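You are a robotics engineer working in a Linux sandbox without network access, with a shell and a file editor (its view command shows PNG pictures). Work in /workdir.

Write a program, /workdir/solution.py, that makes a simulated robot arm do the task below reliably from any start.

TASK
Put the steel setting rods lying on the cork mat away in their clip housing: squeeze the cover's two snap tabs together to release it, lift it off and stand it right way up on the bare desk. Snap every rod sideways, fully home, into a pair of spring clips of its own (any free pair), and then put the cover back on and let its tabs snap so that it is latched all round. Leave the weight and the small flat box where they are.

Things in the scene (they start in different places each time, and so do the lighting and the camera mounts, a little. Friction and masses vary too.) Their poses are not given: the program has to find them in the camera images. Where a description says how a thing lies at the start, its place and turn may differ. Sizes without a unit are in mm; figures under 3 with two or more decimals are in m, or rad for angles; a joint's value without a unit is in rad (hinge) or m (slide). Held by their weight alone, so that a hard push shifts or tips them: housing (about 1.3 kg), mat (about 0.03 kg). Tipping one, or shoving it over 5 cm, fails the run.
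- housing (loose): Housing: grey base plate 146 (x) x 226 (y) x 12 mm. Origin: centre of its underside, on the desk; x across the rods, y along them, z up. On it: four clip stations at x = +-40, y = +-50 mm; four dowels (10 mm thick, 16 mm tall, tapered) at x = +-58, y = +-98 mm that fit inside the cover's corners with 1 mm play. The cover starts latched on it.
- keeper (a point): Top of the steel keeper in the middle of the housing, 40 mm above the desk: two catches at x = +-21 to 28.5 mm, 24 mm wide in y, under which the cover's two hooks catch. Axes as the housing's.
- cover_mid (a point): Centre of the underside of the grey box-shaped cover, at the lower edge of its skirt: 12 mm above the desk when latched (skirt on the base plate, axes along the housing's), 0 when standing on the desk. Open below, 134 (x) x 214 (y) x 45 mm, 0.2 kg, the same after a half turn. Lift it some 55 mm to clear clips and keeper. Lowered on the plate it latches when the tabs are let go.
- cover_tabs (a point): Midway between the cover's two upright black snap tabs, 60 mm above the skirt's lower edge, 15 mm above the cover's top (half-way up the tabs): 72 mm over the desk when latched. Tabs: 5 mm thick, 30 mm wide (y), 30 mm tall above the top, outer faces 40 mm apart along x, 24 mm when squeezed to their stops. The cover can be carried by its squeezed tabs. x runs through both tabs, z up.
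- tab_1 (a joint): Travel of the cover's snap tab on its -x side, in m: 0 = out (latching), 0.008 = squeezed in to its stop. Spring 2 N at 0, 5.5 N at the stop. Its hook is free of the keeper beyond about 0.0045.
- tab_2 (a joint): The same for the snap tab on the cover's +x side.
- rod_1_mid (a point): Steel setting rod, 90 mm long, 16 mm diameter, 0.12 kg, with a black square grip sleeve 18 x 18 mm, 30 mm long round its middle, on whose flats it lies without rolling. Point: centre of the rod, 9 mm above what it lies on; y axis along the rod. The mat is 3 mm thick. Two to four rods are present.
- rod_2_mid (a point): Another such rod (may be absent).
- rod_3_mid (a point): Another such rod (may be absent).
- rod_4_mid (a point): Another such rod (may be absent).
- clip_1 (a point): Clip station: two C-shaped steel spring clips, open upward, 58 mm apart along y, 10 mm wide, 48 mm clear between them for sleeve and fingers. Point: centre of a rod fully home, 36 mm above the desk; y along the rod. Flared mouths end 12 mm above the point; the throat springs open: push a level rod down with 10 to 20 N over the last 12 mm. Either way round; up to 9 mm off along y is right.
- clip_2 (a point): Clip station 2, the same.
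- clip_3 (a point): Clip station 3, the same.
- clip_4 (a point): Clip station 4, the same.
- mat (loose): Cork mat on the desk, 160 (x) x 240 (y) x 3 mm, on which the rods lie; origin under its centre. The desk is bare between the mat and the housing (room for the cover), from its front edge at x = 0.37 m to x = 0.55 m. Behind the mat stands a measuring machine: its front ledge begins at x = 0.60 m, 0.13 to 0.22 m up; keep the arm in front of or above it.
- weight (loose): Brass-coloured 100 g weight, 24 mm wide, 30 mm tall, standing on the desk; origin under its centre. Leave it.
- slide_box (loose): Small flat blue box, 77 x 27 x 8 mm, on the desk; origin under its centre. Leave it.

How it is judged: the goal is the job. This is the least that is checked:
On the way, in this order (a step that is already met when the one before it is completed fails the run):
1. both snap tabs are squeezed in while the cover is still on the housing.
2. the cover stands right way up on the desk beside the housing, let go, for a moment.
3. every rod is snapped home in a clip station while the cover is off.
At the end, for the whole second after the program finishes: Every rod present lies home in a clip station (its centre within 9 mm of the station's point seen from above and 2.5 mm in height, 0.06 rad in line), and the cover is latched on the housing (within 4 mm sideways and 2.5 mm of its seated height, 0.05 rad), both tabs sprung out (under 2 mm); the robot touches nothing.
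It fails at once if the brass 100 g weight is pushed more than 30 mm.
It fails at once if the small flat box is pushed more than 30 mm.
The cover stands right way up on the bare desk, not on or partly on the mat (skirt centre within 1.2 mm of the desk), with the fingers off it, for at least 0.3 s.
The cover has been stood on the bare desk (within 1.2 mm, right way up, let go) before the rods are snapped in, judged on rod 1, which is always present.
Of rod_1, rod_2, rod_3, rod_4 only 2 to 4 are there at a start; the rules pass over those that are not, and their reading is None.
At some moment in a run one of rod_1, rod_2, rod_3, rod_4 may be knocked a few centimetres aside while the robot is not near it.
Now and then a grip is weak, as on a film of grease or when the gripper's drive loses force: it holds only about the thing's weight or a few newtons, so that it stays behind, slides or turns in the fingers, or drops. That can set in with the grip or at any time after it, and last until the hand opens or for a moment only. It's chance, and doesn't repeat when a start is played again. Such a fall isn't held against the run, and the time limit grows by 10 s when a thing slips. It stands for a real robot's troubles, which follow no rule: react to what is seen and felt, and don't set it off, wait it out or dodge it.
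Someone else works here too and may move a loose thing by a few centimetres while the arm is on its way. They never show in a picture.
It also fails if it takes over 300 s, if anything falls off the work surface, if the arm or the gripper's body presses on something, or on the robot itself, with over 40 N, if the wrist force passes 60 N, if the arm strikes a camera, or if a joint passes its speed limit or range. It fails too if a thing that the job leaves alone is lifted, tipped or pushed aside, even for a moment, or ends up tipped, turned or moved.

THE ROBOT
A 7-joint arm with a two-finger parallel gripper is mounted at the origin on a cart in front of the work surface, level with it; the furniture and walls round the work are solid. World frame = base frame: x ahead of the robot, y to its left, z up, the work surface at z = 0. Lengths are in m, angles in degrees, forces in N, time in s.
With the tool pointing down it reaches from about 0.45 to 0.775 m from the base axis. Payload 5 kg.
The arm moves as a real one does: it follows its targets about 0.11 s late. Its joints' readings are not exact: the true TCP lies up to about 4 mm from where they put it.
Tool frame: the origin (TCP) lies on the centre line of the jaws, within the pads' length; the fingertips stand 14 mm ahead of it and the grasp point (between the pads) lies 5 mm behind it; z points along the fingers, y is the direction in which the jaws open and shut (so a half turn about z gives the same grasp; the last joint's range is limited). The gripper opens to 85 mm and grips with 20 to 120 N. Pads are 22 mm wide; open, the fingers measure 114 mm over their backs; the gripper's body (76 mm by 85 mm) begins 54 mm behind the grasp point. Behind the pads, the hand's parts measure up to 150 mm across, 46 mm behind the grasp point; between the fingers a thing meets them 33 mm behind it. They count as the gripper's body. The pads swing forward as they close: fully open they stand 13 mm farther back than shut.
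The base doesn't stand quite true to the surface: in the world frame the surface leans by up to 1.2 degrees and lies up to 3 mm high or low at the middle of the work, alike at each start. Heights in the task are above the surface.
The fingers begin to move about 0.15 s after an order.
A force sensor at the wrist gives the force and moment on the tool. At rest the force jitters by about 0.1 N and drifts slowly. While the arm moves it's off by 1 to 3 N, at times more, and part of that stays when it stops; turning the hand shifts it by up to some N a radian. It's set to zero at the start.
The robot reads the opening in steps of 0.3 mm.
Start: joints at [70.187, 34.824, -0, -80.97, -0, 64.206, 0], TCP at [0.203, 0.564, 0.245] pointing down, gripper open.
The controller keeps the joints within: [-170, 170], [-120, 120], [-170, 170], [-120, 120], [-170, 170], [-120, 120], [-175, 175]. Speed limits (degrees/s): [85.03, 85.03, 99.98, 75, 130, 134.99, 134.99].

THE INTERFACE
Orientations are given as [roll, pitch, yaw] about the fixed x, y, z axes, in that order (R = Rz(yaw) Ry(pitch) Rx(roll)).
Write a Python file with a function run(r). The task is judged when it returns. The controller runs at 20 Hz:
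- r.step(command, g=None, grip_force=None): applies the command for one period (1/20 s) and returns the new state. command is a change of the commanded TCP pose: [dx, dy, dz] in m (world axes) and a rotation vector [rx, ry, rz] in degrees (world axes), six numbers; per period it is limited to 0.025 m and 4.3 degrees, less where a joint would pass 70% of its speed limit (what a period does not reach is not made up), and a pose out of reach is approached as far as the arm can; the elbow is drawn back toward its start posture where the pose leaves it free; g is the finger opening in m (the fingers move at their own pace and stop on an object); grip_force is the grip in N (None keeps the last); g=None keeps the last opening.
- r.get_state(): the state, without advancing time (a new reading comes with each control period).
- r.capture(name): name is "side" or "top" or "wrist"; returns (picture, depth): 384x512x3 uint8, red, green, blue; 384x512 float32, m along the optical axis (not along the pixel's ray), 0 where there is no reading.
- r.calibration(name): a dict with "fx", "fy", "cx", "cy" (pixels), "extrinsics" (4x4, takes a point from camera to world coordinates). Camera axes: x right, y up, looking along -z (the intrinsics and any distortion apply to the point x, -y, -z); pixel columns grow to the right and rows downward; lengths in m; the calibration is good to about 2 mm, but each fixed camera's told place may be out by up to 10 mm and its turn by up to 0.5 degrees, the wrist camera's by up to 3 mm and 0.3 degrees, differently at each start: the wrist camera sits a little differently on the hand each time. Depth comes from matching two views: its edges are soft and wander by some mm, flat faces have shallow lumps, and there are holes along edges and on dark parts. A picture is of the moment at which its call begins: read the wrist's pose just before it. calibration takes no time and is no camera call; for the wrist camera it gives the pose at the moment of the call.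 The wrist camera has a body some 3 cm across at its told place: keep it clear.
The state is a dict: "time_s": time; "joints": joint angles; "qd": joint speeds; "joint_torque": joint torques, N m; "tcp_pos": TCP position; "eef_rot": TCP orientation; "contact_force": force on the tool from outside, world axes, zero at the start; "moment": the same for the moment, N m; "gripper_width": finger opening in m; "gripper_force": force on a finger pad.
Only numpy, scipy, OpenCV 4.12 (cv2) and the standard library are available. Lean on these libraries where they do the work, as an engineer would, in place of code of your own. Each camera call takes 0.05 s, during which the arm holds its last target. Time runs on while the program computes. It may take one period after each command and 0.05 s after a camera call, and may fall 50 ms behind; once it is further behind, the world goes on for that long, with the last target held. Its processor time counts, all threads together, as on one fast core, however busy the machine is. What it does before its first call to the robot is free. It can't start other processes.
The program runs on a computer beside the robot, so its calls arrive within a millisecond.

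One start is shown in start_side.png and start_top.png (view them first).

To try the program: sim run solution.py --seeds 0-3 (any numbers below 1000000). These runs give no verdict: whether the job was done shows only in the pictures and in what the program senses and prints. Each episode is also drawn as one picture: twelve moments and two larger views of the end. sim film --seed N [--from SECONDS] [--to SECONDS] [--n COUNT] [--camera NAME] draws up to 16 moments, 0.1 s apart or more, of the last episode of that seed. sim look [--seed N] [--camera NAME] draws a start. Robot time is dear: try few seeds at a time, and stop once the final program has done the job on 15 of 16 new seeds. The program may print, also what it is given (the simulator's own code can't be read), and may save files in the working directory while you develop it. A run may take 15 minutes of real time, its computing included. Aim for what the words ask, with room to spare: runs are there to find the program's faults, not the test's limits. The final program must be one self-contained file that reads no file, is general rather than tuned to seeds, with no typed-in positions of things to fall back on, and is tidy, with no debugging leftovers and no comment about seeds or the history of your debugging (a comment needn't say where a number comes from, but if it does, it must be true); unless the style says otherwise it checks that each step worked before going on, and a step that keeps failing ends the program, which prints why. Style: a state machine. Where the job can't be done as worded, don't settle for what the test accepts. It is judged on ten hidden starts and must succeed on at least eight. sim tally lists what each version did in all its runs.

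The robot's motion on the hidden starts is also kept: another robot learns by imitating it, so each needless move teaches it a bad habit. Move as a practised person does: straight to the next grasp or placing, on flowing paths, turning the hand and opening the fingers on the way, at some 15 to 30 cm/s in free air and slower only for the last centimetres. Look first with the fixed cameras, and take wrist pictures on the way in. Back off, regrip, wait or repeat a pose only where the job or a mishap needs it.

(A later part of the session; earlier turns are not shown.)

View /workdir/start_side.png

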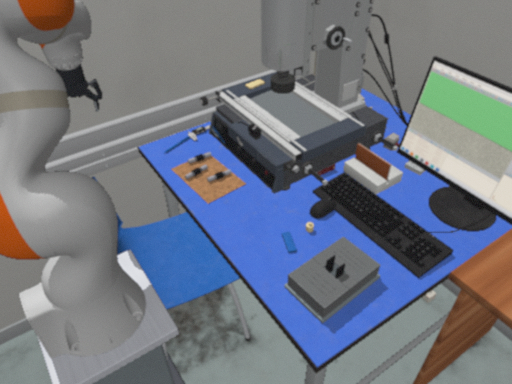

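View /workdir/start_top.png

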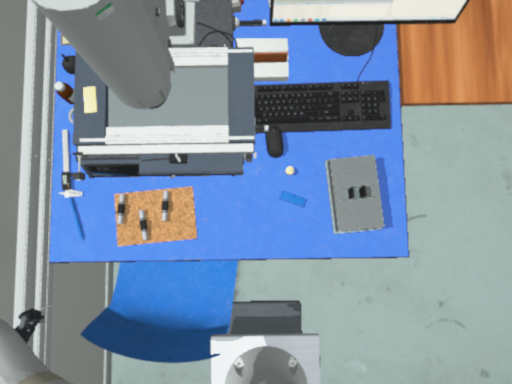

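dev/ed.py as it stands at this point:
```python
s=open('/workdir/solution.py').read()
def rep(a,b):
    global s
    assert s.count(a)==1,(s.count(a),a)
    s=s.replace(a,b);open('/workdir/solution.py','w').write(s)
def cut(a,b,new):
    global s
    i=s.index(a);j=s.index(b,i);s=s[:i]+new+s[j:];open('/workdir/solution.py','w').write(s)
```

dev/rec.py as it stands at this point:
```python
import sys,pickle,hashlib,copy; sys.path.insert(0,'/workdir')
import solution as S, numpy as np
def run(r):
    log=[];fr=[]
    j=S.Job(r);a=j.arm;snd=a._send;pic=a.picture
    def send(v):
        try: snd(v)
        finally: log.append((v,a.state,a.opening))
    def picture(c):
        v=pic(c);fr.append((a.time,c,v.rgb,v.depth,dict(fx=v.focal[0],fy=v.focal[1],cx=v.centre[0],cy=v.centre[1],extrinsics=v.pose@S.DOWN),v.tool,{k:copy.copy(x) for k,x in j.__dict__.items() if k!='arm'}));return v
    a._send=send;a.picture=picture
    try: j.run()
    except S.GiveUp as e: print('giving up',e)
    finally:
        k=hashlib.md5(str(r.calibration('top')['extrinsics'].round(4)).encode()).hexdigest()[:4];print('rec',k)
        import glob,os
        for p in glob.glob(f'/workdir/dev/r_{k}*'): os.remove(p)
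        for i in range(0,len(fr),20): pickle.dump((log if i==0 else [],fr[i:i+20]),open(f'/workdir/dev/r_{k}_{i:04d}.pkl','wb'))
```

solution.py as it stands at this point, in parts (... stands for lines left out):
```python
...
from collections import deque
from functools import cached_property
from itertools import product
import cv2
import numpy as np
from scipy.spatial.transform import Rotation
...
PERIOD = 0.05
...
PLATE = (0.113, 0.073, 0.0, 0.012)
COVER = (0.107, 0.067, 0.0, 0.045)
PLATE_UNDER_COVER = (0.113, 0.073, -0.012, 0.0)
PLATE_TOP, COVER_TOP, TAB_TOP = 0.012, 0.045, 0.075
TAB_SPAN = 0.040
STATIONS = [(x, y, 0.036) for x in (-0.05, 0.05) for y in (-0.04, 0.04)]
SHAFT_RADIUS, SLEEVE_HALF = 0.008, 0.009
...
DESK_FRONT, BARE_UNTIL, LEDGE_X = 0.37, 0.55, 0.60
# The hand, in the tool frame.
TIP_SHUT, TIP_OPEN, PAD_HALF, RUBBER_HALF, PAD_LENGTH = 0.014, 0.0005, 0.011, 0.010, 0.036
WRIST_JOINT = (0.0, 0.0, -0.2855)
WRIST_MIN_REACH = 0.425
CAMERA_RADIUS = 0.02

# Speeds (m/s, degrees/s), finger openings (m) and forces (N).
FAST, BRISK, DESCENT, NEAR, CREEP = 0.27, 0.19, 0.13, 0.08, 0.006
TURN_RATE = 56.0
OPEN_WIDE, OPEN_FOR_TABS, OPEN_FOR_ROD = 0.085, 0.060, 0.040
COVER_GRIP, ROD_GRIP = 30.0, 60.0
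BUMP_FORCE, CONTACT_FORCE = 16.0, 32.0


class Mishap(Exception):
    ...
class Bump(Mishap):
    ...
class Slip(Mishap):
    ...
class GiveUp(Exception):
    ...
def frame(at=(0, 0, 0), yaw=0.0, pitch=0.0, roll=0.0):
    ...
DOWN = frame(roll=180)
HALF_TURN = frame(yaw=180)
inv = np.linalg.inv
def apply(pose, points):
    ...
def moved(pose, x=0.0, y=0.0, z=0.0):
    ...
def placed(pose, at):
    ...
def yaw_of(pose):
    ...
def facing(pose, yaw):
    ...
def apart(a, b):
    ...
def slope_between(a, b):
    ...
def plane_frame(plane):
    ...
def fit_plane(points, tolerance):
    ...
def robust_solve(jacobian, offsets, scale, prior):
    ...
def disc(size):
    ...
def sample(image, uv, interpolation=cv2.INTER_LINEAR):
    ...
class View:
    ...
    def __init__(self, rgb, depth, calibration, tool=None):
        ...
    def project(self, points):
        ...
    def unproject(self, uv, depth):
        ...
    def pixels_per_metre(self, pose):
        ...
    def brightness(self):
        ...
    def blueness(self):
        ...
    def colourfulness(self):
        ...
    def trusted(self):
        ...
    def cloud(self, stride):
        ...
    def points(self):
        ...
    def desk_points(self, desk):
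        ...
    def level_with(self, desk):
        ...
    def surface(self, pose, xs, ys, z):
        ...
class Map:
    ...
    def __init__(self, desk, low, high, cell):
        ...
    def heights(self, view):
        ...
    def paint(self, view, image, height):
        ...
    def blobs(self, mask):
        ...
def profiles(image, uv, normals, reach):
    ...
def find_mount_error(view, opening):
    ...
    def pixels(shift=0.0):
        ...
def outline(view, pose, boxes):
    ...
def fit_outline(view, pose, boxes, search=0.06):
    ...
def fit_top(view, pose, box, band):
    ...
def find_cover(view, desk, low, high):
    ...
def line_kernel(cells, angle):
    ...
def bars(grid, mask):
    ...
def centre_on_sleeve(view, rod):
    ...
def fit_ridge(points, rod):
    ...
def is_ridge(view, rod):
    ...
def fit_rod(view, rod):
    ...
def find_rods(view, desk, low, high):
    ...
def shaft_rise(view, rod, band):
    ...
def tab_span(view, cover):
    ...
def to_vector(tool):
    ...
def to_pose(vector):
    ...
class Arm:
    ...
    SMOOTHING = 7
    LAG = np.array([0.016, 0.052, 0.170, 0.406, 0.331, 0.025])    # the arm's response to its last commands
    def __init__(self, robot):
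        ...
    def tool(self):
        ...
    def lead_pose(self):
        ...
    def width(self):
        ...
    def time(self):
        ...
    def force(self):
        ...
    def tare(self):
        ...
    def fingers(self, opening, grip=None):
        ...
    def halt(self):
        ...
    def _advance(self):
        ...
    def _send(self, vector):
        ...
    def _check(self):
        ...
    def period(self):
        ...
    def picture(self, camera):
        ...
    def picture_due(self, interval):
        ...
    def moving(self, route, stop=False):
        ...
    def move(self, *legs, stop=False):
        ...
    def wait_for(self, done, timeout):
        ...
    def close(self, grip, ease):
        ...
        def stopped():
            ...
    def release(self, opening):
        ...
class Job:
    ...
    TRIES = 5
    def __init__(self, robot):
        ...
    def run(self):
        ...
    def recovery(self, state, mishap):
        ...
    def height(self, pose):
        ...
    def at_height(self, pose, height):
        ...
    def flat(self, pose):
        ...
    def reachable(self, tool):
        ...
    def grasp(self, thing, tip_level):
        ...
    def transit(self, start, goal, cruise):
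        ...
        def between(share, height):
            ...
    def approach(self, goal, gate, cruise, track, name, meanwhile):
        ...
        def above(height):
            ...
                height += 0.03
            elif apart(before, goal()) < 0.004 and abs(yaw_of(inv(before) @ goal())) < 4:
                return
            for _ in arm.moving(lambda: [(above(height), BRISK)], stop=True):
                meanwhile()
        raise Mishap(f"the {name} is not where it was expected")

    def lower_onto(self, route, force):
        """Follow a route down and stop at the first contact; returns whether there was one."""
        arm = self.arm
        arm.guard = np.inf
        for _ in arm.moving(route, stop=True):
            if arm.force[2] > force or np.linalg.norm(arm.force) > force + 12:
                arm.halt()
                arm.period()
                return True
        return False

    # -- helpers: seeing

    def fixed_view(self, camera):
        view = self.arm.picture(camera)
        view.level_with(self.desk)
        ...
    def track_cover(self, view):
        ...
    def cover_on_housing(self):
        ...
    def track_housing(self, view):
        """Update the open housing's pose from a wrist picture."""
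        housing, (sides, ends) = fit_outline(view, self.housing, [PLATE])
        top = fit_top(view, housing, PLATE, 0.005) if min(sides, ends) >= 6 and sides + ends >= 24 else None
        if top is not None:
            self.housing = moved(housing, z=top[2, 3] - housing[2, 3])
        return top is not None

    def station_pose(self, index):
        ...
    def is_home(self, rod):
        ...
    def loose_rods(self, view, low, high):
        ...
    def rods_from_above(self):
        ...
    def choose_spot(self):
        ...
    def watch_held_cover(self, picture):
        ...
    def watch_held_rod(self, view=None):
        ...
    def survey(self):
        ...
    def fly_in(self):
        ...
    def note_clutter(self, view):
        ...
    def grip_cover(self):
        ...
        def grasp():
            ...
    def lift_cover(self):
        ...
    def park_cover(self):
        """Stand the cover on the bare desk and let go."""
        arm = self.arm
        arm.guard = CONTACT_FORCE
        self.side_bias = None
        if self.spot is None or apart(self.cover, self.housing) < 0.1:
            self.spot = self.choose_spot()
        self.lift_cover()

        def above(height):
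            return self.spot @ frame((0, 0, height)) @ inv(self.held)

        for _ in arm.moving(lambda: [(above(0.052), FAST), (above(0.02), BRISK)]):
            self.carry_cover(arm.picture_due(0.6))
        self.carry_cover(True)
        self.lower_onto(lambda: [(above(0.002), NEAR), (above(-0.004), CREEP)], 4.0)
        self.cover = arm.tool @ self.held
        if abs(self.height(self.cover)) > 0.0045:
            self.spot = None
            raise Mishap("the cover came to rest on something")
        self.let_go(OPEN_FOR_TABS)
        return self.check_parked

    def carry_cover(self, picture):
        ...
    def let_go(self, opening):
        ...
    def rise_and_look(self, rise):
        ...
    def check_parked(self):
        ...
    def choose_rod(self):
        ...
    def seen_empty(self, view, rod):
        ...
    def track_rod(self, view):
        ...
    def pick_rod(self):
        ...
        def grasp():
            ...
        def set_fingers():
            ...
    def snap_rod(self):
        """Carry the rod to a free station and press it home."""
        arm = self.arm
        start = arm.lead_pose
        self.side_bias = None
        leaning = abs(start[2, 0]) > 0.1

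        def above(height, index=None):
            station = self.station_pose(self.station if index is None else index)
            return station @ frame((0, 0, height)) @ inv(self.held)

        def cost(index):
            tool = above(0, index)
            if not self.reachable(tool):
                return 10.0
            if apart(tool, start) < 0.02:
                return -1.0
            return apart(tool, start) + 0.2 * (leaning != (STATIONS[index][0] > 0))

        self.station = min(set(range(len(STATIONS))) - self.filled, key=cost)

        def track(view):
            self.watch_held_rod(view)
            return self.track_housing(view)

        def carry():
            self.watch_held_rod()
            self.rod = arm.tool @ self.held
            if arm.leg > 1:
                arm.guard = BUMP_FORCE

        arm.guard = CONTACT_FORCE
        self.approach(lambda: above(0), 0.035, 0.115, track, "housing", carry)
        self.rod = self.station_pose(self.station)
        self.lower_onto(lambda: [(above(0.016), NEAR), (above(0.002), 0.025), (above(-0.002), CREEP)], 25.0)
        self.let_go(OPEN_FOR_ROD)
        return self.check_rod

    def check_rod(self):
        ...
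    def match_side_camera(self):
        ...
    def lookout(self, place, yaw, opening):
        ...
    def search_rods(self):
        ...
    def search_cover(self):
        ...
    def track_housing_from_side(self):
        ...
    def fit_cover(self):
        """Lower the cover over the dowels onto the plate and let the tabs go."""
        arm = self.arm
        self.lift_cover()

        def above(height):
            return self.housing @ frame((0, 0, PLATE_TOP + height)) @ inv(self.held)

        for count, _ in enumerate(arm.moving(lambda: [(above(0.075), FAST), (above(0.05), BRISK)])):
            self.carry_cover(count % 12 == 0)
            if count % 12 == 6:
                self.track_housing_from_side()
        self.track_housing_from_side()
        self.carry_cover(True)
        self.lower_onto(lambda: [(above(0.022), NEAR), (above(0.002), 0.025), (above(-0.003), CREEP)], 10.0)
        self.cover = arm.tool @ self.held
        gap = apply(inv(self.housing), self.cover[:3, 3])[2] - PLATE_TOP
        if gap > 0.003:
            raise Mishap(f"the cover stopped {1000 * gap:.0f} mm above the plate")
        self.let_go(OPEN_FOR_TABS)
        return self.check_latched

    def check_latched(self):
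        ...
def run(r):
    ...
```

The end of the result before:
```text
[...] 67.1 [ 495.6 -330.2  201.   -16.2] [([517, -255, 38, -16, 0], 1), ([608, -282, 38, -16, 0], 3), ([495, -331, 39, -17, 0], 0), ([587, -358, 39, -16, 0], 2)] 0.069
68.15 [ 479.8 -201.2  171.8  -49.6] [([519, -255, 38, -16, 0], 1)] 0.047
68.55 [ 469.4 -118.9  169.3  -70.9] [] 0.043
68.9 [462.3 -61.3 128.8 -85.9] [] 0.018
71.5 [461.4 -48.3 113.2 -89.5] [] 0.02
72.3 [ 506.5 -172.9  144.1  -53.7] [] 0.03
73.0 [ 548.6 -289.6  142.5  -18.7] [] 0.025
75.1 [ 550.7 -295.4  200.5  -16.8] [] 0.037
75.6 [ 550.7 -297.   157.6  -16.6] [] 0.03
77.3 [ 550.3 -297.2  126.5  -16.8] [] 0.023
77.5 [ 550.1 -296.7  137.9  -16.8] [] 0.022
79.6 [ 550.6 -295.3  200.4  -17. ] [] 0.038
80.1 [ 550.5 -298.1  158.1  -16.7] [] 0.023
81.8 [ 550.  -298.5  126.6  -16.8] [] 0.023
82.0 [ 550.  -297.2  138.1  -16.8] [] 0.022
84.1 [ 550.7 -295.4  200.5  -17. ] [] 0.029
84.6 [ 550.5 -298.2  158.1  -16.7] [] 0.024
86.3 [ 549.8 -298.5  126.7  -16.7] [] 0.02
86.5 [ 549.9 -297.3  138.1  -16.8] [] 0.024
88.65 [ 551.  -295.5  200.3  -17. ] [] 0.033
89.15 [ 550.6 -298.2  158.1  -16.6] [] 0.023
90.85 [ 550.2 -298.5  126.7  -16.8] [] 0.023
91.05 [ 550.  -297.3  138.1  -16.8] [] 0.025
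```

```bash
cd /workdir/dev; python3 - <<'E'
from ed import *
rep('''    def lower_onto(self, route, force):
        """Follow a route down and stop at the first contact; returns whether there was one."""
        arm = self.arm
        arm.guard = np.inf
        for _ in arm.moving(route, stop=True):
            if arm.force[2] > force or np.linalg.norm(arm.force) > force + 12:
                arm.halt()
                arm.period()
                return True
        return False
''','''    def lower(self, *stages):
        """Go down by stages of (tool pose, speed, force) and stop at a push from below of that force."""
        arm = self.arm
        arm.guard = np.inf
        for _ in arm.moving(lambda: [stage[:2] for stage in stages], stop=True):
            limit = next((force for pose, _, force in stages if arm.tool[2, 3] > pose[2, 3]), stages[-1][2])
            if arm.force[2] > limit or np.linalg.norm(arm.force) > limit + 12:
                arm.halt()
                arm.period()
                return
''')
rep("self.lower_onto(lambda: [(above(0.002), NEAR), (above(-0.004), CREEP)], 4.0)","self.lower((above(0.002), NEAR, 4), (above(-0.004), CREEP, 3))")
rep("self.lower_onto(lambda: [(above(0.016), NEAR), (above(0.002), 0.025), (above(-0.002), CREEP)], 25.0)","self.lower((above(0.016), DESCENT, 10), (above(0.002), PRESS, 26), (above(-0.002), CREEP, 10))")
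rep("self.lower_onto(lambda: [(above(0.022), NEAR), (above(0.002), 0.025), (above(-0.003), CREEP)], 10.0)","self.lower((above(0.02), DESCENT, 8), (above(0.002), PRESS, 14), (above(-0.003), CREEP, 8))")
rep("FAST, BRISK, DESCENT, NEAR, CREEP = 0.27, 0.19, 0.13, 0.08, 0.006","FAST, BRISK, DESCENT, NEAR, PRESS, CREEP = 0.27, 0.19, 0.13, 0.08, 0.028, 0.006")
rep('''        if top is not None:
            self.housing = moved(housing, z=top[2, 3] - housing[2, 3])
        return top is not None
''','''        if top is None:
            return False
        housing = moved(housing, z=top[2, 3] - housing[2, 3])
        if apart(housing, self.housing) < 0.004:
            housing = placed(housing, (housing[:3, 3] + self.housing[:3, 3]) / 2)
        self.housing = housing
        return True
''')
E
cd ..; sim run dev/rec.py --seeds 0-3
```

```text
seed 0: ran (53.79 s, 0.29 s of it while the program computed)
  peaks (forces smoothed over 0.04 s; joint_speed as a share of its limit): {'wrist_N': 26.61, 'joint_speed': 0.58}
  printed:
       0.0 s  survey
       0.2 s  fly_in
       3.2 s  grip_cover
       5.5 s  park_cover
       8.9 s  check_parked
       9.4 s  choose_rod
       9.6 s  pick_rod
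      12.9 s  snap_rod
      16.9 s  check_rod
      17.4 s  choose_rod
      17.4 s  pick_rod
      20.8 s  snap_rod
      25.1 s  check_rod
      25.6 s  choose_rod
      25.7 s  pick_rod
      29.5 s  snap_rod
      34.2 s  check_rod
      34.6 s  choose_rod
      34.8 s  pick_rod
      38.9 s  snap_rod
      44.0 s  check_rod
      44.5 s  choose_rod
      44.6 s  grip_cover
      47.5 s  fit_cover
      51.6 s  check_latched
    done: 4 rods home, cover +0.9 mm from seated, tabs 40.0 mm apart
    rec 939b
seed 1: stopped at 36.64 s: the force at the wrist passed 60 N (36.64 s, 0.06 s of it while the program computed)
  peaks (forces smoothed over 0.04 s; joint_speed as a share of its limit): {'wrist_N': 64.08, 'joint_speed': 0.7}
  printed:
       0.0 s  survey
       0.2 s  fly_in
       2.9 s  grip_cover
       5.3 s  park_cover
       9.2 s  check_parked
       9.7 s  choose_rod
       9.8 s  pick_rod
      13.5 s  snap_rod
      19.1 s  check_rod
      19.5 s  choose_rod
      19.6 s  pick_rod
      23.1 s  snap_rod
      28.7 s  check_rod
      29.2 s  choose_rod
      29.3 s  pick_rod
      33.3 s  snap_rod
seed 2: ran (65.91 s, 0.36 s of it while the program computed)
  peaks (forces smoothed over 0.04 s; joint_speed as a share of its limit): {'wrist_N': 25.82, 'joint_speed': 0.58}; upsets: ['rod_4 knocked at 58.8 s']
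  printed:
       0.0 s  survey
       0.2 s  fly_in
       3.1 s  grip_cover
       5.5 s  park_cover
       9.1 s  check_parked
       9.6 s  choose_rod
       9.7 s  pick_rod
      13.4 s  snap_rod
      17.4 s  check_rod
      17.8 s  choose_rod
      17.9 s  pick_rod
      21.3 s  snap_rod
      25.6 s  check_rod
      26.1 s  choose_rod
      26.2 s  pick_rod
      30.2 s  pick_rod failed: the rod is not where it was expected
      30.2 s  search_rods
      34.8 s  pick_rod
      36.7 s  snap_rod
      37.0 s  snap_rod failed: the rod slipped from the fingers
      37.0 s  search_rods
      38.5 s  pick_rod
      40.3 s  snap_rod
      46.2 s  check_rod
      46.6 s  choose_rod
      46.7 s  pick_rod
      50.9 s  snap_rod
      56.0 s  check_rod
      56.5 s  choose_rod
      56.6 s  grip_cover
      59.6 s  fit_cover
      63.7 s  check_latched
    done: 4 rods home, cover -0.5 mm from seated, tabs 42.5 mm apart
    rec 4365
seed 3: ran (61.98 s, 0.28 s of it while the program computed)
  peaks (forces smoothed over 0.04 s; joint_speed as a share of its limit): {'wrist_N': 24.47, 'joint_speed': 0.58}; upsets: ['rod_4 knocked at 36.8 s']
  printed:
       0.0 s  survey
       0.2 s  fly_in
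       3.1 s  grip_cover
       5.4 s  park_cover
       9.2 s  check_parked
       9.7 s  choose_rod
       9.8 s  pick_rod
      13.6 s  snap_rod
      14.1 s  snap_rod failed: the rod slipped from the fingers
      14.1 s  search_rods
      15.5 s  pick_rod
      17.4 s  snap_rod
      22.4 s  check_rod
      22.9 s  choose_rod
      23.0 s  pick_rod
      26.3 s  snap_rod
      30.5 s  check_rod
      30.9 s  choose_rod
      31.0 s  pick_rod
      35.4 s  snap_rod
      41.2 s  check_rod
      41.6 s  choose_rod
      41.7 s  pick_rod
      46.2 s  snap_rod
      51.4 s  check_rod
      51.9 s  choose_rod
      52.0 s  grip_cover
      55.3 s  fit_cover
      59.8 s  check_latched
    done: 4 rods home, cover +0.5 mm from seated, tabs 40.0 mm apart
    rec 2c1e
seed 0 drawn, picture: /workdir/pics/film_21_0.png
seed 1 drawn, picture: /workdir/pics/film_21_1.png
seed 2 drawn, picture: /workdir/pics/film_21_2.png
seed 3 drawn, picture: /workdir/pics/film_21_3.png
4 run
```

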